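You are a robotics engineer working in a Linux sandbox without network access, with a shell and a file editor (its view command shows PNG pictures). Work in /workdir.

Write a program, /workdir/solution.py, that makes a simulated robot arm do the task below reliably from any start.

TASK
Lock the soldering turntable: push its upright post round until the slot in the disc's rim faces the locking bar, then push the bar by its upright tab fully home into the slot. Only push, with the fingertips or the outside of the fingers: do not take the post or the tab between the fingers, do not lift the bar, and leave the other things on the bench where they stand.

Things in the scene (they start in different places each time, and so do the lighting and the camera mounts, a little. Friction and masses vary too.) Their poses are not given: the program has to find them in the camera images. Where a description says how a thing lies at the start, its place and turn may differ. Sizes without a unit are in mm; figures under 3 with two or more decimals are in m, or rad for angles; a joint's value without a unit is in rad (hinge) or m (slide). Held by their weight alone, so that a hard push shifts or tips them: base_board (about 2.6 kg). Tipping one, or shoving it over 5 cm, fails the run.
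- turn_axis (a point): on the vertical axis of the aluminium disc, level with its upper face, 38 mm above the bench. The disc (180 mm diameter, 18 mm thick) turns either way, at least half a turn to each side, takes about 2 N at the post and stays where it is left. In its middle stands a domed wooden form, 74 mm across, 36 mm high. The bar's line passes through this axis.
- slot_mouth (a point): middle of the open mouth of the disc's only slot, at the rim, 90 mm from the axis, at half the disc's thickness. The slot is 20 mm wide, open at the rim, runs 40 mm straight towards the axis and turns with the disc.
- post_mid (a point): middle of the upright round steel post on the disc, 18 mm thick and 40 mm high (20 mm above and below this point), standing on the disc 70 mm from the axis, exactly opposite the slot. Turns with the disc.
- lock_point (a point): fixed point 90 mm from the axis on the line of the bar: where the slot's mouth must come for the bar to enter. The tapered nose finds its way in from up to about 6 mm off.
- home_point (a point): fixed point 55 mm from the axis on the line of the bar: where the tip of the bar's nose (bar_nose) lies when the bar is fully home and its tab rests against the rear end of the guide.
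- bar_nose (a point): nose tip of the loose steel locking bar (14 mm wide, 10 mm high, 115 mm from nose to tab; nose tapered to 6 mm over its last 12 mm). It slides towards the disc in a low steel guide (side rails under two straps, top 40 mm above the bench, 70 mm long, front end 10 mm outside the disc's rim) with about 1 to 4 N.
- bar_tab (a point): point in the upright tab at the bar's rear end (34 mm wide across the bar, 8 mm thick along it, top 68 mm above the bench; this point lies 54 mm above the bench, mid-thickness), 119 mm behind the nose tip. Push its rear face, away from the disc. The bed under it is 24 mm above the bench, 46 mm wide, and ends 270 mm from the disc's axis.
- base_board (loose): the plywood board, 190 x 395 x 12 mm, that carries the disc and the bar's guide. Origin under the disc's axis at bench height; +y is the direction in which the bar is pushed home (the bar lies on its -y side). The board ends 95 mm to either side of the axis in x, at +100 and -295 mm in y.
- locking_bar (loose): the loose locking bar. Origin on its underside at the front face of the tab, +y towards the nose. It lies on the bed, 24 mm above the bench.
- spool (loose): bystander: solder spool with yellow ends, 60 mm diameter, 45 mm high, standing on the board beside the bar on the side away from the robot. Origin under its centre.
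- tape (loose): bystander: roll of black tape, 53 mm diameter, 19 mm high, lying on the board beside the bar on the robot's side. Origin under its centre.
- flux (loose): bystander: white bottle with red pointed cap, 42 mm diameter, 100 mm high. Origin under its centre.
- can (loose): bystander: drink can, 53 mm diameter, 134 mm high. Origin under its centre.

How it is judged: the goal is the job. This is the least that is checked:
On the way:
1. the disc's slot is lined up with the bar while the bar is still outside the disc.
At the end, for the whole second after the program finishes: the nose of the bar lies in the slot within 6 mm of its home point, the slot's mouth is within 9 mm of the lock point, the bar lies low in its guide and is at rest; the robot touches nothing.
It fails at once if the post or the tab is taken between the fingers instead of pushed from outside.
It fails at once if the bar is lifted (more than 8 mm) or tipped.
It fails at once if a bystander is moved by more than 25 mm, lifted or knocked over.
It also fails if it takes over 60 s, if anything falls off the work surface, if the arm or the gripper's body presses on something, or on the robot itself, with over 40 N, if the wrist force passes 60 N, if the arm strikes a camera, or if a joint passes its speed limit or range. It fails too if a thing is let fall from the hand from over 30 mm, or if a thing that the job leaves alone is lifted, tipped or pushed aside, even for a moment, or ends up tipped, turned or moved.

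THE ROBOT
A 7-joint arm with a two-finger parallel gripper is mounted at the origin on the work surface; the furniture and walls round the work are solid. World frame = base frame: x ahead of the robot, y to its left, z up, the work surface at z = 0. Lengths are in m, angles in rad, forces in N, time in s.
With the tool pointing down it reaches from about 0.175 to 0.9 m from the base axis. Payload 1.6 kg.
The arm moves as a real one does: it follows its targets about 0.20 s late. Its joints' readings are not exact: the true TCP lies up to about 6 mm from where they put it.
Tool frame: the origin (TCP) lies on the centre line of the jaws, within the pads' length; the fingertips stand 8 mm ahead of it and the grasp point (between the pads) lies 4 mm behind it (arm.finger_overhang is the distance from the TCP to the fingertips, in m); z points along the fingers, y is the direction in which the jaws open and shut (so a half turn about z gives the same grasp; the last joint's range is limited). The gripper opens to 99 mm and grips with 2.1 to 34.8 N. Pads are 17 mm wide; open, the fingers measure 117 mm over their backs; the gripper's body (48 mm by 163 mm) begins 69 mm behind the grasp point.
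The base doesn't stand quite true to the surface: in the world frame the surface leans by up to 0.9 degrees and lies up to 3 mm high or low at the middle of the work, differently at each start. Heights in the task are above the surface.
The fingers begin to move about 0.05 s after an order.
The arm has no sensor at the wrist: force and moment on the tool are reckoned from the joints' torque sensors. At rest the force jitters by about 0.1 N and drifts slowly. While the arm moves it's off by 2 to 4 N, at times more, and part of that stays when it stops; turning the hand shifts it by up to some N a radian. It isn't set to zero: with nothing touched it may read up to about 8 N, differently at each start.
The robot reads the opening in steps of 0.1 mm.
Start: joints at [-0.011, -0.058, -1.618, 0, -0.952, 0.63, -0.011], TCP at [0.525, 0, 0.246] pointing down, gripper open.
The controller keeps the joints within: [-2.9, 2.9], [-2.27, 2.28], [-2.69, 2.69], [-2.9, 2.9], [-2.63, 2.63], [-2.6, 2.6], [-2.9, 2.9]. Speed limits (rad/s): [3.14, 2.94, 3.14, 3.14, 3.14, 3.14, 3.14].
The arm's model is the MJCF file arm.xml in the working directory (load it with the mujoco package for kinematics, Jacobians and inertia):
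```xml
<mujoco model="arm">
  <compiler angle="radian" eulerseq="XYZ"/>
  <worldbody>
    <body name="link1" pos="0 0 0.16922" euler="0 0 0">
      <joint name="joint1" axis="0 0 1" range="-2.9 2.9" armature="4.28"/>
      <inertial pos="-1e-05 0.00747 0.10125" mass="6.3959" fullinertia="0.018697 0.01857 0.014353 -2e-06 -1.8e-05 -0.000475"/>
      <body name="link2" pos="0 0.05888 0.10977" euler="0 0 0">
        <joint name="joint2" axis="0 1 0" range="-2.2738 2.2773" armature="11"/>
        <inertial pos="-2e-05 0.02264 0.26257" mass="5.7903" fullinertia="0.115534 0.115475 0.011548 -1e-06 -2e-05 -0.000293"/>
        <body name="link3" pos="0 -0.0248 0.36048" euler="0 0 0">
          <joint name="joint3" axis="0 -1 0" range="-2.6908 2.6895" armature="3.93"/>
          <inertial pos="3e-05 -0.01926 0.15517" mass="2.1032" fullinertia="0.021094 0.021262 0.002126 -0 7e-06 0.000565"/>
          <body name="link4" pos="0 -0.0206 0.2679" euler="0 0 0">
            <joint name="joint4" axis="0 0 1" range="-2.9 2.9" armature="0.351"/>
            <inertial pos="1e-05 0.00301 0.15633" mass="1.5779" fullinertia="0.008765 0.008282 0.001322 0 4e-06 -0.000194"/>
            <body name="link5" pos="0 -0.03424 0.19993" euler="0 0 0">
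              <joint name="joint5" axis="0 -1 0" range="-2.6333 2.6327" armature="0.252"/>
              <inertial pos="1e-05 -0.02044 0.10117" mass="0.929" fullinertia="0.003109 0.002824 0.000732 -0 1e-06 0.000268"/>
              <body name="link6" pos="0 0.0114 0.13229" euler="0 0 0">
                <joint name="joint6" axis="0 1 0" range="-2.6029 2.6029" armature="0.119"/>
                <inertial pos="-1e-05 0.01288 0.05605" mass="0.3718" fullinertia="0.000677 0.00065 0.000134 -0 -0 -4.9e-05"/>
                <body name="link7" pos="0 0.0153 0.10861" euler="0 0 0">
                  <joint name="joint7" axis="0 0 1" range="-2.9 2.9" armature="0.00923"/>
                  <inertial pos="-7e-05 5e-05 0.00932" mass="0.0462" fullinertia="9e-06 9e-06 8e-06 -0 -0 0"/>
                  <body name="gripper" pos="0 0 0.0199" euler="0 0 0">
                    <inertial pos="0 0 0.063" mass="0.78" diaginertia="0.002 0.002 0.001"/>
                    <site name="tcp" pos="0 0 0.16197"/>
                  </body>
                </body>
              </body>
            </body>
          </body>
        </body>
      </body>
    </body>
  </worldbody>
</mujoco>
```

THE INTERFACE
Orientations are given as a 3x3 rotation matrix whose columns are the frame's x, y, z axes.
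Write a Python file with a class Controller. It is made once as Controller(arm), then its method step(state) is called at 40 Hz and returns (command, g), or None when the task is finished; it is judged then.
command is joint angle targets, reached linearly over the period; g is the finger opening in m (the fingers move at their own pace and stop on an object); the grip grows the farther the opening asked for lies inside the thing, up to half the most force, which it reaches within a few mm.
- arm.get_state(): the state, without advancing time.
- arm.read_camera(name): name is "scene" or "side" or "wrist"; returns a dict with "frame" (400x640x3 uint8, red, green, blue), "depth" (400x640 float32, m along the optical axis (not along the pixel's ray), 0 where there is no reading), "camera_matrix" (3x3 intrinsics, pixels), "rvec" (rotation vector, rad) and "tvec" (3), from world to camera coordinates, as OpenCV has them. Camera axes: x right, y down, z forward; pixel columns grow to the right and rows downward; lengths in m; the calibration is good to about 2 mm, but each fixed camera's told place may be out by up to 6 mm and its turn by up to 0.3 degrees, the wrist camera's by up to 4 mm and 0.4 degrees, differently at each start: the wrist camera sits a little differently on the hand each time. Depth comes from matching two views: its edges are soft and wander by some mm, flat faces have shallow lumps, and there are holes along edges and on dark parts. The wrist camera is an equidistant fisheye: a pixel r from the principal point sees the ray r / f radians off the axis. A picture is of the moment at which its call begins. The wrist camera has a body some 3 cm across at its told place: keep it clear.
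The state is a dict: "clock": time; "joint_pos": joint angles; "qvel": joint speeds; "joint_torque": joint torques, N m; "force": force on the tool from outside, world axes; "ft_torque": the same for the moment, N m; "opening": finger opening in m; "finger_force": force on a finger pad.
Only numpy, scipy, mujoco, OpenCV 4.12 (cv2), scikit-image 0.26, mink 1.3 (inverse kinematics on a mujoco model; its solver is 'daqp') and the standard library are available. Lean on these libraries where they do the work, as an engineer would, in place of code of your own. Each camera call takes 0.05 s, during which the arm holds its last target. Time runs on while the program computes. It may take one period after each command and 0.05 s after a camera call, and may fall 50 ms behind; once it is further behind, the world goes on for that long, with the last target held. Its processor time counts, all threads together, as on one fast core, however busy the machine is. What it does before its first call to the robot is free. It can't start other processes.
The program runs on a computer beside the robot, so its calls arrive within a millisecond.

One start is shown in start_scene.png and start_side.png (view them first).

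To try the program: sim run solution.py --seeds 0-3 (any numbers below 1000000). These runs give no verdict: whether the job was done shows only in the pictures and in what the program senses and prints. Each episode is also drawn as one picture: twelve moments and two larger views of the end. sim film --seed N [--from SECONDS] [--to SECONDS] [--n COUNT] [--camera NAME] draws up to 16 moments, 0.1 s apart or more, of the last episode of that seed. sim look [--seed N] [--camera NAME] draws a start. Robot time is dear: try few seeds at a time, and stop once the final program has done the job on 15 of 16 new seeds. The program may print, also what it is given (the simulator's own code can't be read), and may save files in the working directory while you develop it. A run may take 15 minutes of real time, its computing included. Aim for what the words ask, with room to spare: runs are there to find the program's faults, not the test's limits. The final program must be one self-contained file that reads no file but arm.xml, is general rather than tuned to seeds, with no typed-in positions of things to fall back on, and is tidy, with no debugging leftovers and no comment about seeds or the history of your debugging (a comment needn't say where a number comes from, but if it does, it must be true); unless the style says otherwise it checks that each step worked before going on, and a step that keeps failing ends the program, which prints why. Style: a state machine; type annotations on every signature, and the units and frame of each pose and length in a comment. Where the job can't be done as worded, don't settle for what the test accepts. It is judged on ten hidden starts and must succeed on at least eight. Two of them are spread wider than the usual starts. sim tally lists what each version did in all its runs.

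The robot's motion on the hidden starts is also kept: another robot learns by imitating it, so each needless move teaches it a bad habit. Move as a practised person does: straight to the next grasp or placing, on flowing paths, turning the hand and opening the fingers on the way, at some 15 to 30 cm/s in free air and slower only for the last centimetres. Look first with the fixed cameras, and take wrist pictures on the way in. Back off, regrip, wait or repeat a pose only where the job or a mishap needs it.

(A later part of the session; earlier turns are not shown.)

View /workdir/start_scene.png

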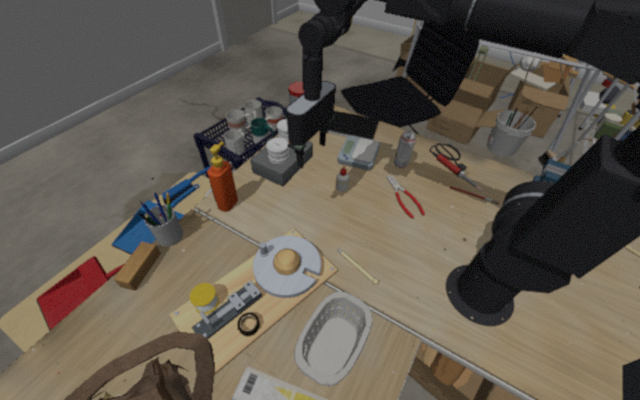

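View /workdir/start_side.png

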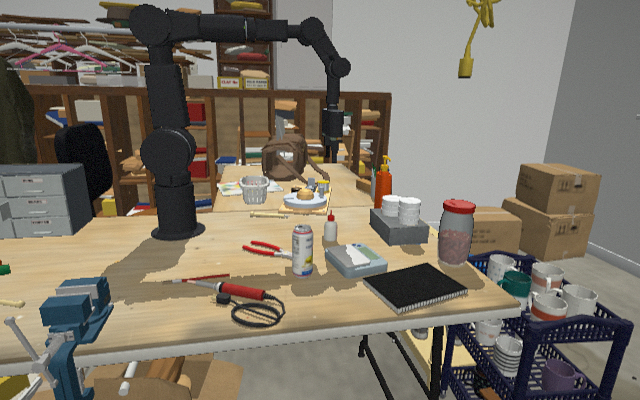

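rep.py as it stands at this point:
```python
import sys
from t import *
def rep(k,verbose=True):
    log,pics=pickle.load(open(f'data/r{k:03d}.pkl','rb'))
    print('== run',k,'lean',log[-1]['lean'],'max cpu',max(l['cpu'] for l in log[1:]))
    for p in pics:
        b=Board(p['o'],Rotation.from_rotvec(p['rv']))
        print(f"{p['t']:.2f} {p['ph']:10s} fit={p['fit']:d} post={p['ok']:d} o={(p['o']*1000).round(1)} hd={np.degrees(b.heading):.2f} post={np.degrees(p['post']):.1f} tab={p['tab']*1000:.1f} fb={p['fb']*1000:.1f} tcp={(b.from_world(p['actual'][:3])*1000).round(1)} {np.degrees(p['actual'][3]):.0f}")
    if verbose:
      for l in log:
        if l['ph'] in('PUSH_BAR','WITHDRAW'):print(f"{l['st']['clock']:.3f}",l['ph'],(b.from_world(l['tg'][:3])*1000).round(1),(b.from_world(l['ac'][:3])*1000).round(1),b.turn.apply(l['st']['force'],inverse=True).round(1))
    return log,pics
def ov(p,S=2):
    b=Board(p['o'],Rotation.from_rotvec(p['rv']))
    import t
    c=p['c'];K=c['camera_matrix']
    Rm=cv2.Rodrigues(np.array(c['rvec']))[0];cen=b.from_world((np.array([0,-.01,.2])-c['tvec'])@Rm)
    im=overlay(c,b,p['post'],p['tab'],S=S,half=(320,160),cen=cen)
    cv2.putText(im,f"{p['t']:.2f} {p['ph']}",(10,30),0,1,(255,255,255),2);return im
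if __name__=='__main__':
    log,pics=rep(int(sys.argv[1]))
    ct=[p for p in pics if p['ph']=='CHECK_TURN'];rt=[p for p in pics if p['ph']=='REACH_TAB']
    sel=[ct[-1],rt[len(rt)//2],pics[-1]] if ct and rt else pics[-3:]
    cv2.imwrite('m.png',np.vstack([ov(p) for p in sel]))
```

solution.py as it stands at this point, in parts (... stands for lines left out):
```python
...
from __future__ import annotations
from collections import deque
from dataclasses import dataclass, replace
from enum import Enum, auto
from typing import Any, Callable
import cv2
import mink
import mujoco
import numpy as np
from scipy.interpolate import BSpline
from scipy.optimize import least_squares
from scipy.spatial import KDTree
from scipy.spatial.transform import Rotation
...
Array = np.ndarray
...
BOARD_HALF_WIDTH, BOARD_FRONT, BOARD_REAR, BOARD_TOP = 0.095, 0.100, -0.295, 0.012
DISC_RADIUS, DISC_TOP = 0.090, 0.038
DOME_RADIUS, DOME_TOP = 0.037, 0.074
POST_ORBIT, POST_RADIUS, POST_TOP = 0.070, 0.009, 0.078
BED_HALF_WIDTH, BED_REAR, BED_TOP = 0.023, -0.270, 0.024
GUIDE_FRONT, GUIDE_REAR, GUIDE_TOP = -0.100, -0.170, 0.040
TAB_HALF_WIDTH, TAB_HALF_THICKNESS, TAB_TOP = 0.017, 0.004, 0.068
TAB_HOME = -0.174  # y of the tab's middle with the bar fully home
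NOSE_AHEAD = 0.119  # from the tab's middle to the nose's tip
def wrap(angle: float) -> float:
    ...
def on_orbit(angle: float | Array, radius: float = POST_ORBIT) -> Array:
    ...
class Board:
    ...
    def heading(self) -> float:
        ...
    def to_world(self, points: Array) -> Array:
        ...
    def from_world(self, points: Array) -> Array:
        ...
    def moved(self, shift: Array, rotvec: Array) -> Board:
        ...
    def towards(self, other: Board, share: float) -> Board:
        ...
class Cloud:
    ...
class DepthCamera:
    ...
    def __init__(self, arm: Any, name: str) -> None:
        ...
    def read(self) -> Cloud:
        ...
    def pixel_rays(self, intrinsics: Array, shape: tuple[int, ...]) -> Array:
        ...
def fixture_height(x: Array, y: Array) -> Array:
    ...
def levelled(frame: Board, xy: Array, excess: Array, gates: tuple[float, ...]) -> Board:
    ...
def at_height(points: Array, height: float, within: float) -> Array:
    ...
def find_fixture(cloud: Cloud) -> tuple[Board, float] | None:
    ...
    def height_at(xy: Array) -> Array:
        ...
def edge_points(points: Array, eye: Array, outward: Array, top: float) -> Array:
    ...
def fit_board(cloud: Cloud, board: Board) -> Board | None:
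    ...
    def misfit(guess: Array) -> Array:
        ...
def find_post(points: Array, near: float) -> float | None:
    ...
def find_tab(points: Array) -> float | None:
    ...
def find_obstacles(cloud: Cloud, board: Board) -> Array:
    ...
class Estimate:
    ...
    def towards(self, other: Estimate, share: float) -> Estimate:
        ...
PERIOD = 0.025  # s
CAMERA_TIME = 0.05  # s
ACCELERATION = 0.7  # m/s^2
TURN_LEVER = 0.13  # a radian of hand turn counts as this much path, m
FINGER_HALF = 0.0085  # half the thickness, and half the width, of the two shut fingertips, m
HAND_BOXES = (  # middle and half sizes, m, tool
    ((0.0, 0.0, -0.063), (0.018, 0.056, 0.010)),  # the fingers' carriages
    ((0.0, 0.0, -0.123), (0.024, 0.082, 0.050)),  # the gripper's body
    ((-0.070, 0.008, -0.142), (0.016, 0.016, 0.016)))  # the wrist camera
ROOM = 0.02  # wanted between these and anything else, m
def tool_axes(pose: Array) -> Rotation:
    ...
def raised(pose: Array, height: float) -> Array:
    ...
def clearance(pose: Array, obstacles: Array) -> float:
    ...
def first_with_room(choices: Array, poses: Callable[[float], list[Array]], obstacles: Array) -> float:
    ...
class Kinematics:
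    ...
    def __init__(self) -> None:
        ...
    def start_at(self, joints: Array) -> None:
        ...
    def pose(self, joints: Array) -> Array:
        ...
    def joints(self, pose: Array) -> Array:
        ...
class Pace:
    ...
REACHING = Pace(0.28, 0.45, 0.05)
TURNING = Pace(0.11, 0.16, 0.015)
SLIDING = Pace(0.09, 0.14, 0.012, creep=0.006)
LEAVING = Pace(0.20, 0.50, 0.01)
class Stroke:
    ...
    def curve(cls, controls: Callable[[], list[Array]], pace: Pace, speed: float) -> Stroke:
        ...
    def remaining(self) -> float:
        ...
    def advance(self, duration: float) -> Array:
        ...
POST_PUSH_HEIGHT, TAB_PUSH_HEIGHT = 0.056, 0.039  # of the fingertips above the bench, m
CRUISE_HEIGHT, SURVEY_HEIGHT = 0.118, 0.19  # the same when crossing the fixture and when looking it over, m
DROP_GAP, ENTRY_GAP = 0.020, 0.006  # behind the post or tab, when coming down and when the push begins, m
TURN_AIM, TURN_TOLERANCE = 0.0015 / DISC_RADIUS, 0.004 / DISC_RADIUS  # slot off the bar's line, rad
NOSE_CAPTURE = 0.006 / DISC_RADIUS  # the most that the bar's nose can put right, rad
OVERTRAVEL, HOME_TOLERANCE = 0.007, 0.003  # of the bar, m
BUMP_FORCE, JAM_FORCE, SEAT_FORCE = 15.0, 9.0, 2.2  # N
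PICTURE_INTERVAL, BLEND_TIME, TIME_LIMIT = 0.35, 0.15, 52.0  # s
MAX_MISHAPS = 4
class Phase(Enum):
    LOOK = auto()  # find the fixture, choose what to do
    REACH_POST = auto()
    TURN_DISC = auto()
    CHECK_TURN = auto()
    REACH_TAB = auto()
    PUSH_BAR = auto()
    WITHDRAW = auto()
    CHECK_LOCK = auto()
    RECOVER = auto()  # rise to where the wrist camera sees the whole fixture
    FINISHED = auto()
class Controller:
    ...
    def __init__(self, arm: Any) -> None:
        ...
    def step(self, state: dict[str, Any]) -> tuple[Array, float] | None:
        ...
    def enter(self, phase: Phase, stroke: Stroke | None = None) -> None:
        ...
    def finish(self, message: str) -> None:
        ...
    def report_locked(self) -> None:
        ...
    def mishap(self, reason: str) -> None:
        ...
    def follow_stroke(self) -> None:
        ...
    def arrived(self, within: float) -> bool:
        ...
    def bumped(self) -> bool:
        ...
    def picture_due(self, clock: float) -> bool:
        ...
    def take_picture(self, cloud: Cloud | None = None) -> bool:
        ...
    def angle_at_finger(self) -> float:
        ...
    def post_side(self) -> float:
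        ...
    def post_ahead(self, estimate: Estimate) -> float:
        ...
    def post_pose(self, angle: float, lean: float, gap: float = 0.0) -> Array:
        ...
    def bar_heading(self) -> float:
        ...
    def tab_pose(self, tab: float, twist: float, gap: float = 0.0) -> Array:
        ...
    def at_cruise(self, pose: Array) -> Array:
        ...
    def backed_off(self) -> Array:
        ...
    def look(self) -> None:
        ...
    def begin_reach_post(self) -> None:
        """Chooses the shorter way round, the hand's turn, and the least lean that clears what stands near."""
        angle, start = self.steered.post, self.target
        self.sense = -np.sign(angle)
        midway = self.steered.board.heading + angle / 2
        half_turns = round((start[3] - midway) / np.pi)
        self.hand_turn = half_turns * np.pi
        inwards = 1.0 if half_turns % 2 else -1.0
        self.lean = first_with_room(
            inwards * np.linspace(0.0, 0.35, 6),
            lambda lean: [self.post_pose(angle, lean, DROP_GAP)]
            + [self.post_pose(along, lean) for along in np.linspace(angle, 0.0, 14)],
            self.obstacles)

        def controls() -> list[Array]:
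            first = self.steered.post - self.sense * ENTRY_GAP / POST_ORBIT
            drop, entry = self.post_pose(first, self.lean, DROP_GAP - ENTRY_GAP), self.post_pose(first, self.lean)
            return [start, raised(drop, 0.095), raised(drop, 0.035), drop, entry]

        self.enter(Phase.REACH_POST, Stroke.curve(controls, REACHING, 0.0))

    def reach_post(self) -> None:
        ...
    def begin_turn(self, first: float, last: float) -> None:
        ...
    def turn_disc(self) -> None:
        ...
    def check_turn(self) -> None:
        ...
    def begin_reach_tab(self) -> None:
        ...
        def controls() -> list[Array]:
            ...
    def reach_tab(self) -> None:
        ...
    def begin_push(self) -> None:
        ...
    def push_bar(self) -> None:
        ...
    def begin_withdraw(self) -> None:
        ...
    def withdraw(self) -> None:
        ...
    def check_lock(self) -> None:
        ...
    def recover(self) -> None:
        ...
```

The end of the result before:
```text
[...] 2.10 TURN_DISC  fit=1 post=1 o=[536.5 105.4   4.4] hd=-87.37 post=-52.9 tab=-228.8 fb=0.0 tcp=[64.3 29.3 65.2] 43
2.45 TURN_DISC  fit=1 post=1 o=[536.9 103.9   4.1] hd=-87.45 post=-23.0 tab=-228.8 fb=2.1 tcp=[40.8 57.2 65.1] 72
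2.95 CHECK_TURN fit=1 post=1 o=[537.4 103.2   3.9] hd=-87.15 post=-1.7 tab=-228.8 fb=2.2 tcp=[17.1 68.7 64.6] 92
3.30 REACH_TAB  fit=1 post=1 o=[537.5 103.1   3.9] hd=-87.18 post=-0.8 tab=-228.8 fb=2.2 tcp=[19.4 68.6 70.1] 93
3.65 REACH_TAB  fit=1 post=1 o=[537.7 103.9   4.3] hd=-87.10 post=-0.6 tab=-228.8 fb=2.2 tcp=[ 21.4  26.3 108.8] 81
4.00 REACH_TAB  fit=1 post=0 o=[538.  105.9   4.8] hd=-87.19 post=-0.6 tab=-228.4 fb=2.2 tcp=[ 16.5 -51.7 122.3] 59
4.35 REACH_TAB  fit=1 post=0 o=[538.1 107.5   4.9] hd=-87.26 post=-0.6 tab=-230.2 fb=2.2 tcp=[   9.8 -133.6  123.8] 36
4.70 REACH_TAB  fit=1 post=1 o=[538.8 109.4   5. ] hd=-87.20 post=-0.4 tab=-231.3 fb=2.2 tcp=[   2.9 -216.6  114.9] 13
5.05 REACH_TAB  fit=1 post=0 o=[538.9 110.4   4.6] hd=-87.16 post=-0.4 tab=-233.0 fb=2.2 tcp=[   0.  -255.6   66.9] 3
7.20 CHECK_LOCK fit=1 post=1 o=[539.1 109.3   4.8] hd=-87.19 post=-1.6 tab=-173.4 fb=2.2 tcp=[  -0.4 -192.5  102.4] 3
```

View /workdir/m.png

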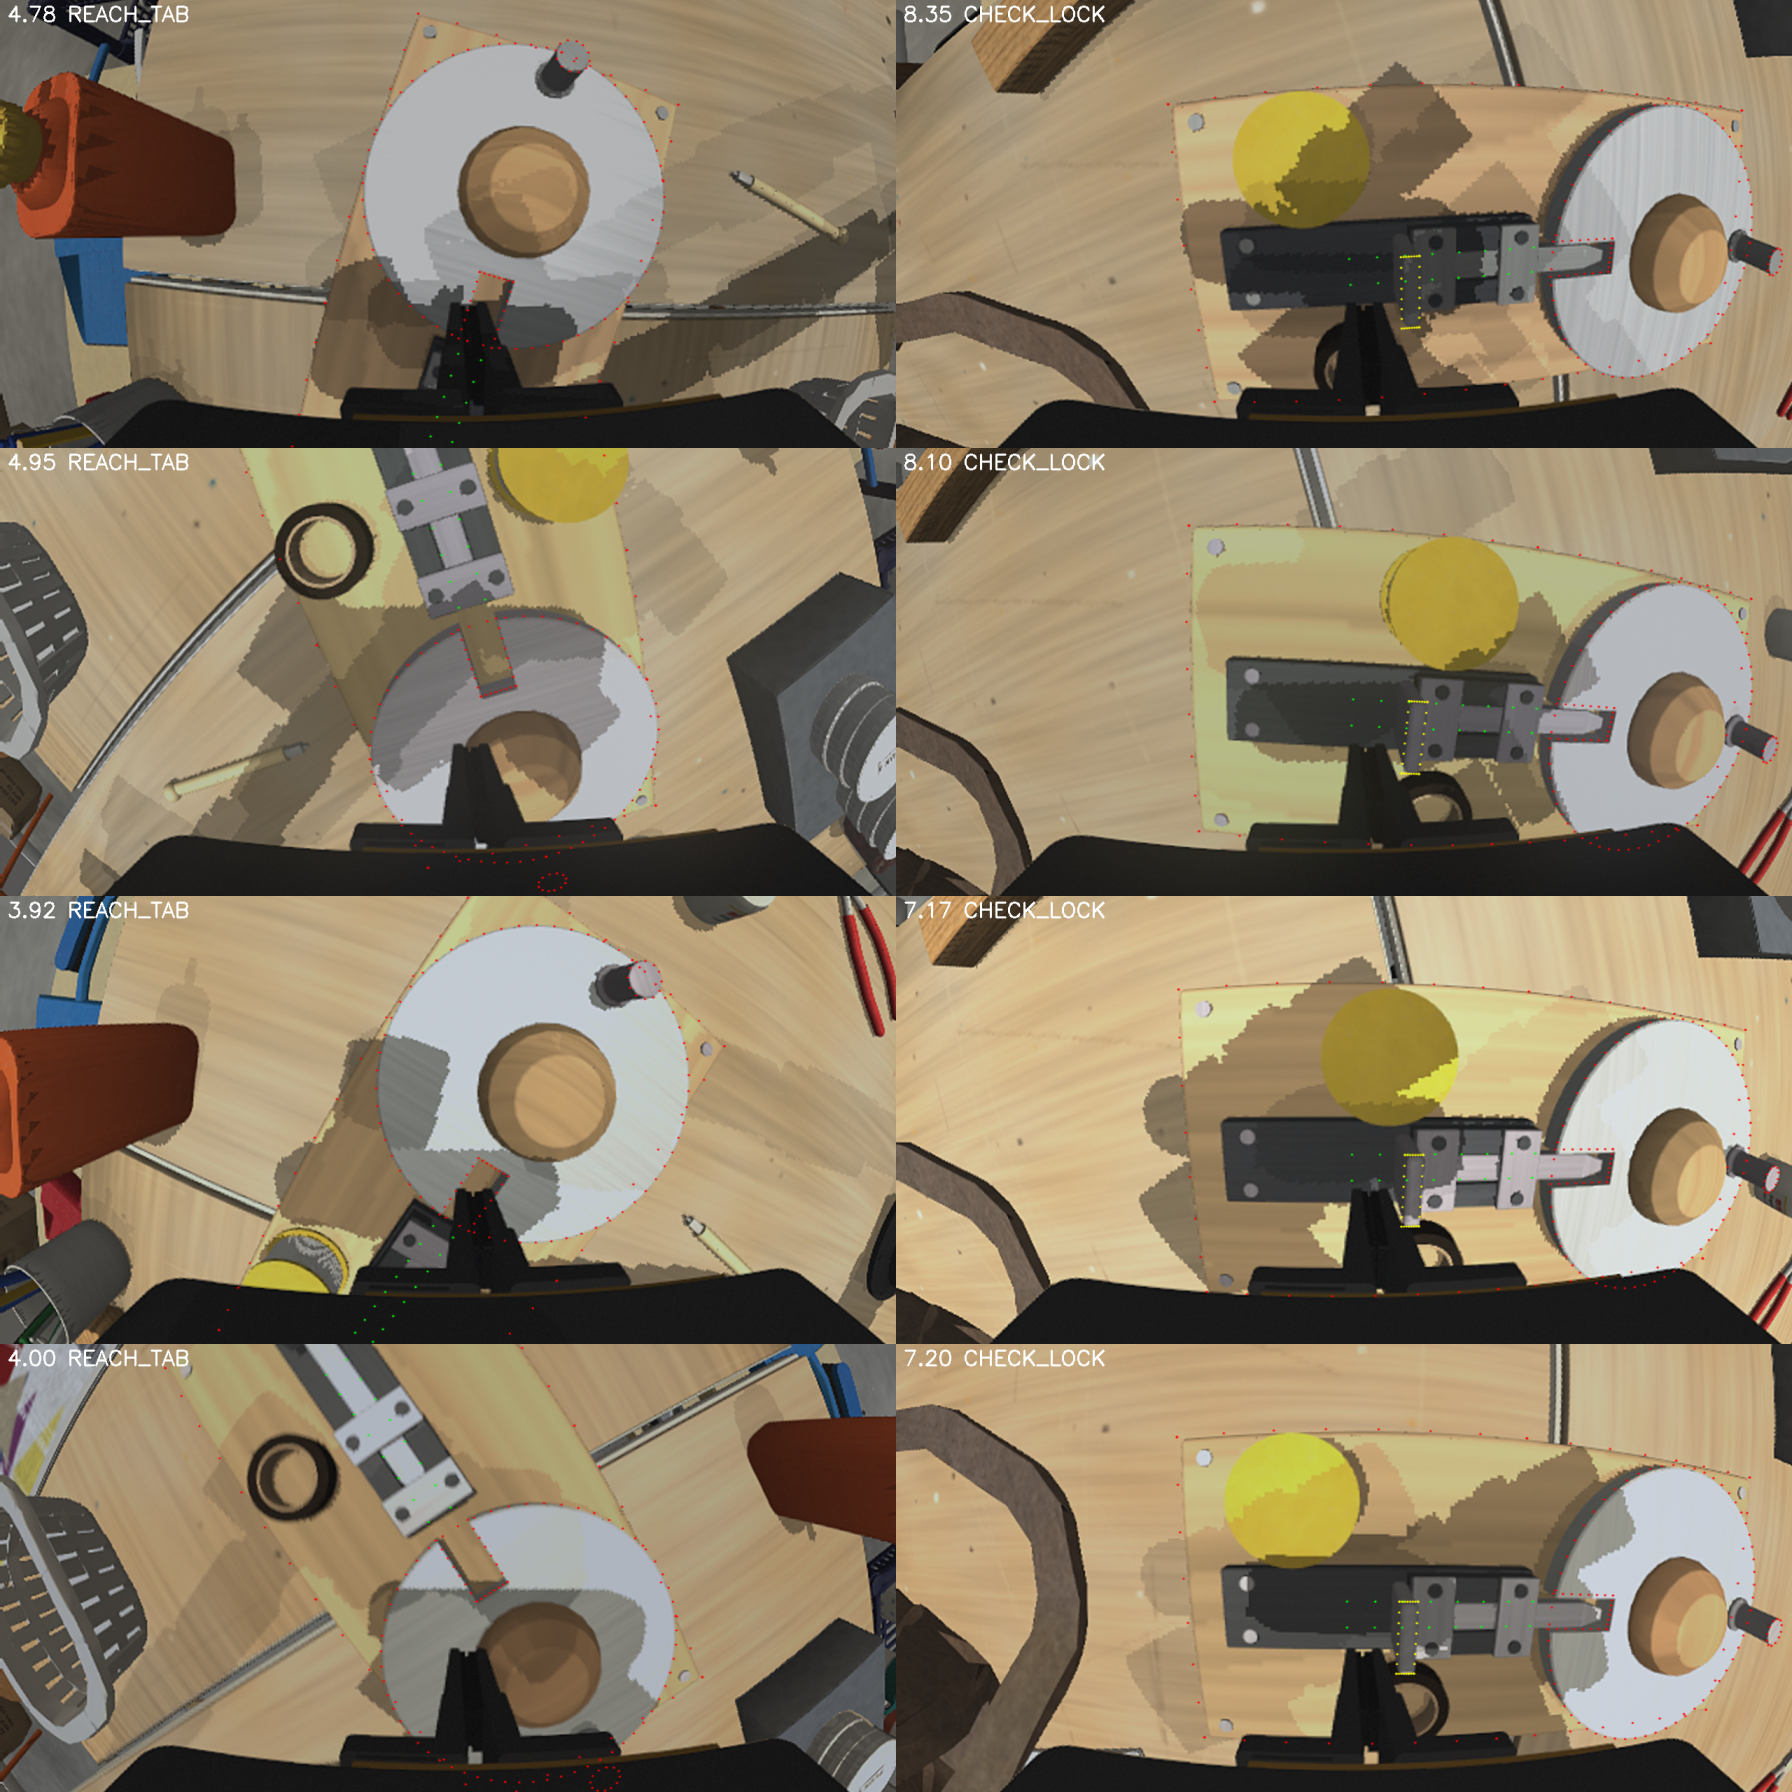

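```bash
cd /workdir; sed 's|half_turns = round((start\[3\] - midway) / np.pi)|half_turns = 1|' dev.py > fd.py; sim run fd.py --seeds 5-5; python -c "
from rep import *
rep(16,False)"; awk 'length>120{print FILENAME": "FNR}' solution.py; sed -n '225,700p' solution.py
```

```text
seed 5: ran (9.27 s)
  peaks (forces smoothed over 0.04 s; joint_speed as a share of its limit): {'wrist_N': 6.25, 'joint_speed': 0.66}
  printed:
    Locked: the tab is seen 0.4 mm from home.
    log 16
seed 5 drawn, picture: /workdir/pics/film_26_5.png
1 run
== run 16 lean (0.0, 0.0) max cpu 0.019620187999999983
0.00 LOOK       fit=1 post=1 o=[537.6  33.2  -1.8] hd=-101.52 post=62.0 tab=-232.8 fb=0.0 tcp=[  5.3  33.1 248.1] 0
0.35 REACH_POST fit=1 post=1 o=[537.8  33.1  -1.7] hd=-101.53 post=62.5 tab=-232.6 fb=0.0 tcp=[  5.1  32.9 247.3] 2
0.70 REACH_POST fit=1 post=1 o=[538.4  34.   -1.8] hd=-101.55 post=61.5 tab=-232.9 fb=0.0 tcp=[ -8.2  27.4 231.9] 27
1.05 REACH_POST fit=1 post=1 o=[537.9  35.3  -1.7] hd=-101.59 post=62.3 tab=-232.9 fb=0.0 tcp=[-29.9  18.6 204.8] 66
1.40 REACH_POST fit=1 post=1 o=[536.8  36.4  -1.7] hd=-101.58 post=62.3 tab=-232.9 fb=0.0 tcp=[-52.1   8.7 173.7] 105
1.75 REACH_POST fit=1 post=1 o=[535.5  36.7  -1.7] hd=-101.59 post=62.4 tab=-231.6 fb=0.0 tcp=[-72.2  -1.7 127.4] 139
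2.10 TURN_DISC  fit=1 post=1 o=[535.2  37.1  -1.4] hd=-101.55 post=62.2 tab=-231.2 fb=0.0 tcp=[-71.9   2.8  71.4] 146
2.45 TURN_DISC  fit=1 post=1 o=[535.5  37.2  -1.4] hd=-101.21 post=56.5 tab=-231.2 fb=0.0 tcp=[-67.9  26.8  64.9] 132
2.80 TURN_DISC  fit=1 post=1 o=[536.5  36.9  -1.3] hd=-101.53 post=26.0 tab=-231.2 fb=-2.3 tcp=[-45.   56.5  65.3] 103
3.55 CHECK_TURN fit=1 post=1 o=[537.2  36.4  -1.1] hd=-101.43 post=0.1 tab=-231.2 fb=-2.1 tcp=[-15.3  70.   64.9] 78
3.90 REACH_TAB  fit=1 post=1 o=[537.2  36.4  -1.2] hd=-101.45 post=-0.8 tab=-231.2 fb=-2.1 tcp=[-15.5  69.5  68.8] 77
4.25 REACH_TAB  fit=1 post=0 o=[538.   36.   -1.2] hd=-101.61 post=-0.8 tab=-231.2 fb=-2.1 tcp=[-21.6  24.8 106.8] 65
4.60 REACH_TAB  fit=1 post=0 o=[539.   35.9  -1. ] hd=-101.54 post=-0.8 tab=-231.6 fb=-2.1 tcp=[-14.6 -56.  121.2] 44
4.95 REACH_TAB  fit=1 post=0 o=[539.8  35.8  -0.8] hd=-101.49 post=-0.8 tab=-232.1 fb=-2.1 tcp=[  -7.8 -139.3  122.7] 22
5.30 REACH_TAB  fit=1 post=1 o=[539.9  35.2  -0.8] hd=-101.62 post=-0.0 tab=-233.4 fb=-2.1 tcp=[  -1.8 -223.5  114.5] -0
5.65 REACH_TAB  fit=1 post=0 o=[540.5  35.7  -0.7] hd=-101.34 post=-0.0 tab=-234.5 fb=-2.1 tcp=[   0.1 -264.    67.4] -11
7.92 CHECK_LOCK fit=1 post=1 o=[539.6  34.7  -0.9] hd=-101.46 post=-2.4 tab=-174.4 fb=-2.1 tcp=[  -1.  -196.6  102.4] -11
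solution.py: 532
solution.py: 614
    side = at_height(points, BOARD_TOP / 2, 0.0025)
    side = side[(np.abs(np.abs(side[:, 0]) - BOARD_HALF_WIDTH) < 0.02) & (side[:, 1] > BOARD_REAR + 0.02)
                & (side[:, 1] < BOARD_FRONT - 0.02) & (np.abs(side[:, 1]) > 0.06)]  # clear of the disc
    side = edge_points(side, eye, side[:, :2] * [1, 0], BOARD_TOP)
    if len(rim) < 60:
        return None

    def misfit(guess: Array) -> Array:
        """Distances (m) for a shift x, y (m), a turn (rad) and the amounts (m) by which blur widens the shapes."""
        x, y, yaw, rim_blur, side_blur = guess
        return np.concatenate([
            np.hypot(rim[:, 0] - x, rim[:, 1] - y) - DISC_RADIUS - rim_blur,
            np.abs(side[:, 0] - x + yaw * (side[:, 1] - y)) - BOARD_HALF_WIDTH - side_blur,
            [0.05 * yaw, 2 * rim_blur, 2 * side_blur]])

    guess = np.zeros(5)
    for scale in (0.004, 0.001):
        guess = least_squares(misfit, guess, loss="cauchy", f_scale=scale, x_scale=[1, 1, 5, 1, 1], ftol=1e-4).x
    on_rim = rim[np.abs(misfit(guess)[:len(rim)]) < 0.002] - guess[:2]
    sectors = np.histogram(np.arctan2(on_rim[:, 1], on_rim[:, 0]), 24, (-np.pi, np.pi))[0]
    if np.count_nonzero(sectors >= 3) < 8:
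        return None
    return board.moved(np.append(guess[:2], 0.0), np.array([0.0, 0.0, guess[2]]))


def find_post(points: Array, near: float) -> float | None:
    """The post's angle (rad), sought around angle `near` (rad) in `points` (m, board), or None.

    Its top face finds it.  Its wall, where that shows, places it better, as a finger may hide part of the top.
    """
    top = at_height(points, POST_TOP, 0.004)[:, :2]
    top = top[np.abs(np.hypot(top[:, 0], top[:, 1]) - POST_ORBIT) < POST_RADIUS + 0.004]
    places = on_orbit(near + np.linspace(-0.4, 0.4, 41))
    counts = (np.linalg.norm(top - places[:, None], axis=2) < POST_RADIUS).sum(axis=1)
    if counts.max() < 30:
        return None
    centre = places[counts.argmax()]
    for _ in range(5):
        centre = top[np.linalg.norm(top - centre, axis=1) < POST_RADIUS + 0.002].mean(axis=0)
    wall = at_height(points, POST_TOP - 0.018, 0.013)[:, :2]
    wall = wall[np.linalg.norm(wall - centre, axis=1) < POST_RADIUS + 0.002]
    if len(wall) >= 100:
        centre = least_squares(lambda xy: np.linalg.norm(wall - xy, axis=1) - (POST_RADIUS - 0.0004),  # blur slims it
                               centre, loss="cauchy", f_scale=0.0005, ftol=1e-4).x
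    return float(np.arctan2(-centre[0], centre[1]))


def find_tab(points: Array) -> float | None:
    """Board y (m) of the tab's middle from its top in `points` (m, board), or None."""
    top = at_height(points, TAB_TOP - 0.001, 0.005)
    top = top[(np.abs(top[:, 0]) < TAB_HALF_WIDTH) & (top[:, 1] > BED_REAR) & (top[:, 1] < GUIDE_REAR + 0.01)]
    return float(np.median(top[:, 1])) if len(top) >= 15 else None


def find_obstacles(cloud: Cloud, board: Board) -> Array:
    """Points (m, world) of things round the fixture that stand high enough to meet the hand."""
    points = board.from_world(cloud.points)
    near = (np.abs(points[:, 0]) < 0.2) & (points[:, 1] > -0.4) & (points[:, 1] < 0.2)
    tall = cloud.points[near & (points[:, 2] > POST_TOP + 0.01)]
    return tall[KDTree(tall).query_ball_point(tall, 0.008, return_length=True) >= 8]  # lone points are blur


@dataclass(frozen=True)
class Estimate:
    """What is known of the fixture."""

    board: Board
    post: float  # the post's angle, rad
    tab: float  # board y of the tab's middle, m
    skew: float  # how far along tool y the wrist camera sees things from where they are, m

    def towards(self, other: Estimate, share: float) -> Estimate:
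        """The estimate that lies `share` (0..1) of the way to `other`."""
        return Estimate(self.board.towards(other.board, share),
                        self.post + share * (other.post - self.post),
                        self.tab + share * (other.tab - self.tab),
                        self.skew + share * (other.skew - self.skew))


# -------------------------------------------------------------------------------------- motion
# A pose is [x, y, z, heading, lean]: the TCP (m, world), the heading of the side that carries the
# wrist camera (rad), and how far the top of the hand leans from upright towards that side (rad).

PERIOD = 0.025  # s
CAMERA_TIME = 0.05  # s
ACCELERATION = 0.7  # m/s^2
TURN_LEVER = 0.13  # a radian of hand turn counts as this much path, m
FINGER_HALF = 0.0085  # half the thickness, and half the width, of the two shut fingertips, m
HAND_BOXES = (  # middle and half sizes, m, tool
    ((0.0, 0.0, -0.063), (0.018, 0.056, 0.010)),  # the fingers' carriages
    ((0.0, 0.0, -0.123), (0.024, 0.082, 0.050)),  # the gripper's body
    ((-0.070, 0.008, -0.142), (0.016, 0.016, 0.016)))  # the wrist camera
ROOM = 0.02  # wanted between these and anything else, m


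def tool_axes(pose: Array) -> Rotation:
    """Turn from tool axes to world axes at `pose`."""
    return Rotation.from_euler("ZY", [pose[3], np.pi + pose[4]])


def raised(pose: Array, height: float) -> Array:
    """`pose` moved up by `height` (m)."""
    return pose + np.array([0.0, 0.0, height, 0.0, 0.0])


def clearance(pose: Array, obstacles: Array) -> float:
    """Least distance (m) from the hand above the fingers, at `pose`, to `obstacles` (m, world); negative inside."""
    points = tool_axes(pose).apply(obstacles - pose[:3], inverse=True)
    beyond = np.concatenate([np.abs(points - middle) - half for middle, half in HAND_BOXES])
    distances = np.linalg.norm(np.maximum(beyond, 0.0), axis=1) + np.minimum(beyond.max(axis=1), 0.0)
    return float(distances.min(initial=np.inf))


def first_with_room(choices: Array, poses: Callable[[float], list[Array]], obstacles: Array) -> float:
    """The first of `choices` whose `poses` keep clear of `obstacles` (m, world), or else the one that does best."""
    rooms = []
    for choice in choices:
        rooms.append(min(clearance(pose, obstacles) for pose in poses(choice)))
        if rooms[-1] >= ROOM:
            break
    return float(choices[np.argmax(rooms)])


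class Kinematics:
    """Forward and inverse kinematics of the TCP."""

    def __init__(self) -> None:
        model = mujoco.MjModel.from_xml_path("arm.xml")
        self.measured, self.commanded = mink.Configuration(model), mink.Configuration(model)
        self.tcp_task = mink.FrameTask("tcp", "site", position_cost=1.0, orientation_cost=0.5)
        self.posture_task = mink.PostureTask(model, cost=0.003 * np.array([0, 1, 1, 1, 1, 1, 0]))
        self.limits = [mink.ConfigurationLimit(model, min_distance_from_limits=0.05)]

    def start_at(self, joints: Array) -> None:
        """Makes `joints` (rad) the present command and the preferred posture."""
        self.commanded.update(joints)
        self.posture_task.set_target(joints)

    def pose(self, joints: Array) -> Array:
        """The pose at `joints` (rad)."""
        self.measured.update(joints)
        tcp = self.measured.get_transform_frame_to_world("tcp", "site")
        x_axis, y_axis, _ = tcp.rotation().as_matrix().T
        return np.append(tcp.translation(), [np.arctan2(-y_axis[0], y_axis[1]), np.arcsin(x_axis[2])])

    def joints(self, pose: Array) -> Array:
        """Joint angles (rad) for `pose`, near the last ones."""
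        turn = mink.SO3.from_matrix(tool_axes(pose).as_matrix())
        self.tcp_task.set_target(mink.SE3.from_rotation_and_translation(turn, pose[:3]))
        for _ in range(2):
            velocity = mink.solve_ik(self.commanded, [self.tcp_task, self.posture_task], PERIOD, "daqp",
                                     damping=1e-5, limits=self.limits)
            self.commanded.integrate_inplace(velocity, PERIOD)
        return self.commanded.q


@dataclass(frozen=True)
class Pace:
    """How a stroke is run."""

    top: float  # m/s
    braking: float  # m/s^2
    final: float  # m/s
    creep: float = 0.0  # the last stretch, run at the final speed, m


REACHING = Pace(0.28, 0.45, 0.05)
TURNING = Pace(0.11, 0.16, 0.015)
SLIDING = Pace(0.09, 0.14, 0.012, creep=0.006)
LEAVING = Pace(0.20, 0.50, 0.01)


@dataclass
class Stroke:
    """A run along a path, which may shift under it as the estimate improves."""

    path: Callable[[float], Array]  # distance along it (m) to pose
    length: float  # m
    pace: Pace
    speed: float  # m/s
    distance: float = 0.0  # m

    @classmethod
    def curve(cls, controls: Callable[[], list[Array]], pace: Pace, speed: float) -> Stroke:
        """A stroke along the cubic B-spline with the control poses that `controls` gives."""
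        count = len(controls())
        basis = BSpline(np.r_[[0.0] * 3, np.linspace(0, 1, count - 2), [1.0] * 3], np.eye(count), 3)
        shares = np.linspace(0, 1, 200)
        steps = np.diff(basis(shares) @ controls(), axis=0) * [1, 1, 1, TURN_LEVER, TURN_LEVER]
        distances = np.r_[0.0, np.cumsum(np.linalg.norm(steps, axis=1))]
        return cls(lambda distance: basis(np.interp(distance, distances, shares)) @ controls(),
                   distances[-1], pace, speed)

    @property
    def remaining(self) -> float:
        """Distance (m) still to go."""
        return self.length - self.distance

    def advance(self, duration: float) -> Array:
        """The pose after another `duration` (s)."""
        to_brake = max(self.remaining - self.pace.creep - self.speed * duration, 0.0)
        braked = np.sqrt(self.pace.final ** 2 + 2 * self.pace.braking * to_brake)
        self.speed = min(self.speed + ACCELERATION * duration, self.pace.top, braked)
        self.distance = min(self.distance + self.speed * duration, self.length)
        return self.path(self.distance)


# ------------------------------------------------------------------------------- state machine

POST_PUSH_HEIGHT, TAB_PUSH_HEIGHT = 0.056, 0.039  # of the fingertips above the bench, m
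CRUISE_HEIGHT, SURVEY_HEIGHT = 0.118, 0.19  # the same when crossing the fixture and when looking it over, m
DROP_GAP, ENTRY_GAP = 0.020, 0.006  # behind the post or tab, when coming down and when the push begins, m
TURN_AIM, TURN_TOLERANCE = 0.0015 / DISC_RADIUS, 0.004 / DISC_RADIUS  # slot off the bar's line, rad
NOSE_CAPTURE = 0.006 / DISC_RADIUS  # the most that the bar's nose can put right, rad
OVERTRAVEL, HOME_TOLERANCE = 0.007, 0.003  # of the bar, m
BUMP_FORCE, JAM_FORCE, SEAT_FORCE = 15.0, 9.0, 2.2  # N
PICTURE_INTERVAL, BLEND_TIME, TIME_LIMIT = 0.35, 0.15, 52.0  # s
MAX_MISHAPS = 4


class Phase(Enum):
    LOOK = auto()  # find the fixture, choose what to do
    REACH_POST = auto()
    TURN_DISC = auto()
    CHECK_TURN = auto()
    REACH_TAB = auto()
    PUSH_BAR = auto()
    WITHDRAW = auto()
    CHECK_LOCK = auto()
    RECOVER = auto()  # rise to where the wrist camera sees the whole fixture
    FINISHED = auto()


class Controller:
    """Pushes the post, then the tab, with the back of one shut finger."""

    def __init__(self, arm: Any) -> None:
        self.arm = arm
        self.kinematics = Kinematics()
        self.scene, self.wrist = DepthCamera(arm, "scene"), DepthCamera(arm, "wrist")
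        self.handlers: dict[Phase, Callable[[], None]] = {
            Phase.LOOK: self.look, Phase.REACH_POST: self.reach_post, Phase.TURN_DISC: self.turn_disc,
            Phase.CHECK_TURN: self.check_turn, Phase.REACH_TAB: self.reach_tab, Phase.PUSH_BAR: self.push_bar,
            Phase.WITHDRAW: self.withdraw, Phase.CHECK_LOCK: self.check_lock, Phase.RECOVER: self.recover}
        self.phase = Phase.LOOK
        self.mishaps = self.nudges = 0
        self.stroke: Stroke | None = None
        self.target: Array | None = None  # commanded pose
        self.actual = np.zeros(5)  # pose by the joints' readings
        self.clock = self.path_clock = self.next_picture = self.stroke_end = 0.0  # s
        self.forces: deque[Array] = deque(maxlen=12)  # the latest readings, N, world
        self.free_force = np.zeros(3)  # the reading before the push on the bar, N, world
        self.sliding_forces: list[float] = []  # against the push on the bar, N
        self.seen: Estimate | None = None  # from the latest pictures
        self.steered: Estimate | None = None  # follows `seen` smoothly; paths are laid out by it
        self.skews: list[float] = []  # measurements of the estimate's skew, m
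        self.post_seen = self.tab_seen = False  # by the wrist camera, and still to be trusted
        self.obstacles = np.empty((0, 3))  # m, world
        self.sense = 1.0  # of the disc's turn: +1 anticlockwise from above
        self.first_angle = self.last_angle = 0.0  # post angles at which the present turn begins and ends, rad
        self.hand_turn = self.lean = 0.0  # the hand's heading less the board's at post angle 0, and its lean, rad
        self.twist = 0.0  # of the finger's back from square to the tab, rad

    def step(self, state: dict[str, Any]) -> tuple[Array, float] | None:
        self.clock = state["clock"]
        self.forces.append(np.array(state["force"]))
        self.actual = self.kinematics.pose(state["joint_pos"])
        if self.target is None:
            self.kinematics.start_at(state["joint_pos"])
            self.target = self.actual
        if self.clock > TIME_LIMIT:
            self.finish(f"Failed: out of time in {self.phase.name}.")
        else:
            self.handlers[self.phase]()
        if self.phase is Phase.FINISHED:
            return None
        self.follow_stroke()
        return self.kinematics.joints(self.target), 0.0

    # ---- bookkeeping

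    def enter(self, phase: Phase, stroke: Stroke | None = None) -> None:
        self.phase, self.stroke = phase, stroke

    def finish(self, message: str) -> None:
        print(message)
        self.enter(Phase.FINISHED)

    def report_locked(self) -> None:
        self.finish(f"Locked: the tab is seen {1000 * abs(TAB_HOME - self.seen.tab):.1f} mm from home.")

    def mishap(self, reason: str) -> None:
        """Backs off upwards to look afresh, or gives up if things keep going wrong."""
        print(f"{self.phase.name}: {reason}.")
        self.mishaps += 1
        if self.steered is None:
            if self.mishaps > MAX_MISHAPS:
                self.finish("Failed: the turntable cannot be found.")
            return
        start, clear = self.target, self.backed_off()
        survey = np.append(self.steered.board.to_world(np.array([0.0, -0.08, SURVEY_HEIGHT])), [self.bar_heading(), 0])
        controls = [start, clear, raised(clear, max(survey[2] - clear[2], 0.0)), survey]
        self.enter(Phase.RECOVER, Stroke.curve(lambda: controls, LEAVING, 0.0))

    def follow_stroke(self) -> None:
        """Moves the target on by the time that has passed.  It runs a little ahead before a picture's pause."""
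        now = self.arm.get_state()["clock"]
        pause_next = self.phase in (Phase.REACH_POST, Phase.TURN_DISC, Phase.REACH_TAB) and self.picture_due(now + PERIOD)
        horizon = now + PERIOD + (CAMERA_TIME / 2 if pause_next else 0.0)
        duration = float(np.clip(horizon - self.path_clock, 0.0, PERIOD + CAMERA_TIME))
        self.path_clock = horizon
        if self.stroke is not None:
            if self.stroke.distance == 0:
                duration = PERIOD
            if self.stroke.remaining > 0:
                self.stroke_end = horizon
            self.steered = self.steered.towards(self.seen, 1 - np.exp(-duration / BLEND_TIME))
            self.target = self.stroke.advance(duration)

    def arrived(self, within: float) -> bool:
        """Whether the stroke is over and the arm `within` (m) of its end, or as near as it will come."""
        if self.stroke.remaining > 0:
            return False
        return bool(np.linalg.norm(self.actual[:3] - self.target[:3]) < within) or self.clock > self.stroke_end + 0.6

    def bumped(self) -> bool:
        """Treats a sudden rise of force as a mishap; slow changes come from turning the hand."""
        forces = np.array(self.forces)
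        if np.linalg.norm(np.median(forces[-3:], axis=0) - np.median(forces[:3], axis=0)) < BUMP_FORCE:
            return False
        self.mishap("the hand met something")
        return True

    # ---- looking

    def picture_due(self, clock: float) -> bool:
        return clock >= self.next_picture - PERIOD / 2

    def take_picture(self, cloud: Cloud | None = None) -> bool:
        """Updates the estimate from a wrist picture; tells whether it showed the post."""
        self.next_picture = self.clock + PICTURE_INTERVAL
        cloud = cloud or self.wrist.read()
        board = fit_board(cloud, self.seen.board)
        if board is None:
            return False
        points = board.from_world(cloud.points)
        expected = self.seen.post
        if self.phase in (Phase.TURN_DISC, Phase.CHECK_TURN):
            expected = self.sense * max(self.sense * expected, self.sense * self.angle_at_finger())
        post, tab = find_post(points, expected), find_tab(points)
        self.seen = replace(self.seen, board=board)
        if post is not None:
            self.seen, self.post_seen = replace(self.seen, post=expected + wrap(post - expected)), True
        if tab is not None:
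            self.seen, self.tab_seen = replace(self.seen, tab=tab), True
        return post is not None

    def angle_at_finger(self) -> float:
        """The angle (rad) that the post has if it lies against the finger."""
        x, y, _ = self.seen.board.from_world(self.actual[:3])
        angle = np.arctan2(-x, y) + self.sense * np.arcsin(self.post_ahead(self.seen) / np.hypot(x, y))
        middle = (self.first_angle + self.last_angle) / 2
        return middle + wrap(angle - middle)

    # ---- poses

    def post_side(self) -> float:
        """+1 if the post is pushed along tool +y, -1 if along tool -y."""
        return self.sense * np.cos(self.hand_turn)

    def post_ahead(self, estimate: Estimate) -> float:
        """From the TCP to the middle of the post that is being pushed (m)."""
        return FINGER_HALF + POST_RADIUS + self.post_side() * estimate.skew

    def post_pose(self, angle: float, lean: float, gap: float = 0.0) -> Array:
        """The pose with a finger's back to the post at `angle` (rad), `gap` (m) behind it on its orbit."""
        board, along = self.steered.board, angle - self.sense * gap / POST_ORBIT
        radius = POST_ORBIT + abs(lean) * (POST_TOP - POST_PUSH_HEIGHT - self.arm.finger_overhang)
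        xy = on_orbit(along, radius) - on_orbit(along + self.sense * np.pi / 2, self.post_ahead(self.steered))
        place = board.to_world(np.append(xy, POST_PUSH_HEIGHT + self.arm.finger_overhang))
        return np.append(place, [board.heading + self.hand_turn + angle, lean])

    def bar_heading(self) -> float:
        """The heading (rad) nearest to straight ahead that turns a finger's back to the tab."""
        return wrap(2 * self.steered.board.heading + np.pi) / 2

    def tab_pose(self, tab: float, twist: float, gap: float = 0.0) -> Array:
        """The pose with a finger, turned by `twist` (rad), `gap` (m) behind the tab at board y `tab` (m)."""
        board, heading = self.steered.board, self.bar_heading() + twist
        finger = FINGER_HALF * (np.cos(twist) + abs(np.sin(twist))) + self.steered.skew * np.sin(board.heading - heading)
        y = tab - TAB_HALF_THICKNESS - gap - finger
        return np.append(board.to_world(np.array([0.0, y, TAB_PUSH_HEIGHT + self.arm.finger_overhang])), [heading, 0.0])

    def at_cruise(self, pose: Array) -> Array:
        """`pose` raised, if need be, to clear the fixture."""
        height = self.steered.board.from_world(pose[:3])[2] - self.arm.finger_overhang
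        return raised(pose, max(CRUISE_HEIGHT - height, 0.0))

    def backed_off(self) -> Array:
        """The commanded pose drawn back and up a little from what the finger is pushing."""
        if self.phase in (Phase.TURN_DISC, Phase.CHECK_TURN):
            back = on_orbit(self.angle_at_finger() - self.sense * np.pi / 2, 0.012)
        else:
            back = np.array([0.0, -0.012 if self.phase is Phase.PUSH_BAR else 0.0])
        return self.target + np.append(self.steered.board.turn.apply(np.append(back, 0.008)), [0.0, 0.0])

    # ---- phases

    def look(self) -> None:
        """The scene camera finds the fixture at the start, the wrist camera after a mishap."""
        clouds = [self.wrist.read()] if self.seen else [self.scene.read(), self.wrist.read()]
        found = next(filter(None, map(find_fixture, clouds)), None)
        if found is None:
            return self.mishap("the turntable is not in sight")
        if self.seen is None:
            self.obstacles = find_obstacles(clouds[0], found[0])
        self.seen = Estimate(*found, tab=BED_REAR + 0.03, skew=self.seen.skew if self.seen else 0.0)
        self.post_seen = self.tab_seen = False
        self.take_picture(clouds[-1])
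        self.steered = self.seen
        if self.tab_seen and TAB_HOME - self.seen.tab < HOME_TOLERANCE:
            self.report_locked()
        elif self.post_seen and abs(self.seen.post) < TURN_TOLERANCE:
            self.begin_reach_tab()
        elif self.tab_seen and self.seen.tab + NOSE_AHEAD > -DISC_RADIUS + 0.012:
            self.begin_reach_tab()  # the nose is in the slot already
        else:
            self.begin_reach_post()

    def begin_reach_post(self) -> None:
        """Chooses the shorter way round, the hand's turn, and the least lean that clears what stands near."""
        angle, start = self.steered.post, self.target
        self.sense = -np.sign(angle)
        midway = self.steered.board.heading + angle / 2
        half_turns = round((start[3] - midway) / np.pi)
        self.hand_turn = half_turns * np.pi
        inwards = 1.0 if half_turns % 2 else -1.0
        self.lean = first_with_room(
            inwards * np.linspace(0.0, 0.35, 6),
            lambda lean: [self.post_pose(angle, lean, DROP_GAP)]
            + [self.post_pose(along, lean) for along in np.linspace(angle, 0.0, 14)],
            self.obstacles)

        def controls() -> list[Array]:
            first = self.steered.post - self.sense * ENTRY_GAP / POST_ORBIT
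            drop, entry = self.post_pose(first, self.lean, DROP_GAP - ENTRY_GAP), self.post_pose(first, self.lean)
            return [start, raised(drop, 0.095), raised(drop, 0.035), drop, entry]

        self.enter(Phase.REACH_POST, Stroke.curve(controls, REACHING, 0.0))

    def reach_post(self) -> None:
        if self.bumped():
            return
        if self.stroke.remaining <= 0:
            # A short turn leaves no time to measure the skew, so it stops early and is nudged on.
            early = 0.003 if abs(self.steered.post) < 0.5 and not self.skews else -0.0009  # m
            self.nudges = 0
            self.begin_turn(self.steered.post - self.sense * ENTRY_GAP / POST_ORBIT, -self.sense * early / POST_ORBIT)
        elif self.stroke.remaining < 0.06 and not self.post_seen:
            self.mishap("the wrist camera does not see the post")
        elif self.picture_due(self.clock):
            self.take_picture()

    def begin_turn(self, first: float, last: float) -> None:
        """Carries the finger round from post angle `first` to `last` (rad)."""
        self.first_angle, self.last_angle = first, last
        self.enter(Phase.TURN_DISC, Stroke(
            lambda distance: self.post_pose(first + self.sense * distance / POST_ORBIT, self.lean),
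            abs(last - first) * POST_ORBIT, TURNING, self.stroke.speed))

    def turn_disc(self) -> None:
        """While the post rides on the finger, pictures measure how far ahead it is, and so where to stop."""
        if self.bumped():
            return
        if self.stroke.remaining <= 0:
            self.enter(Phase.CHECK_TURN, self.stroke)
```

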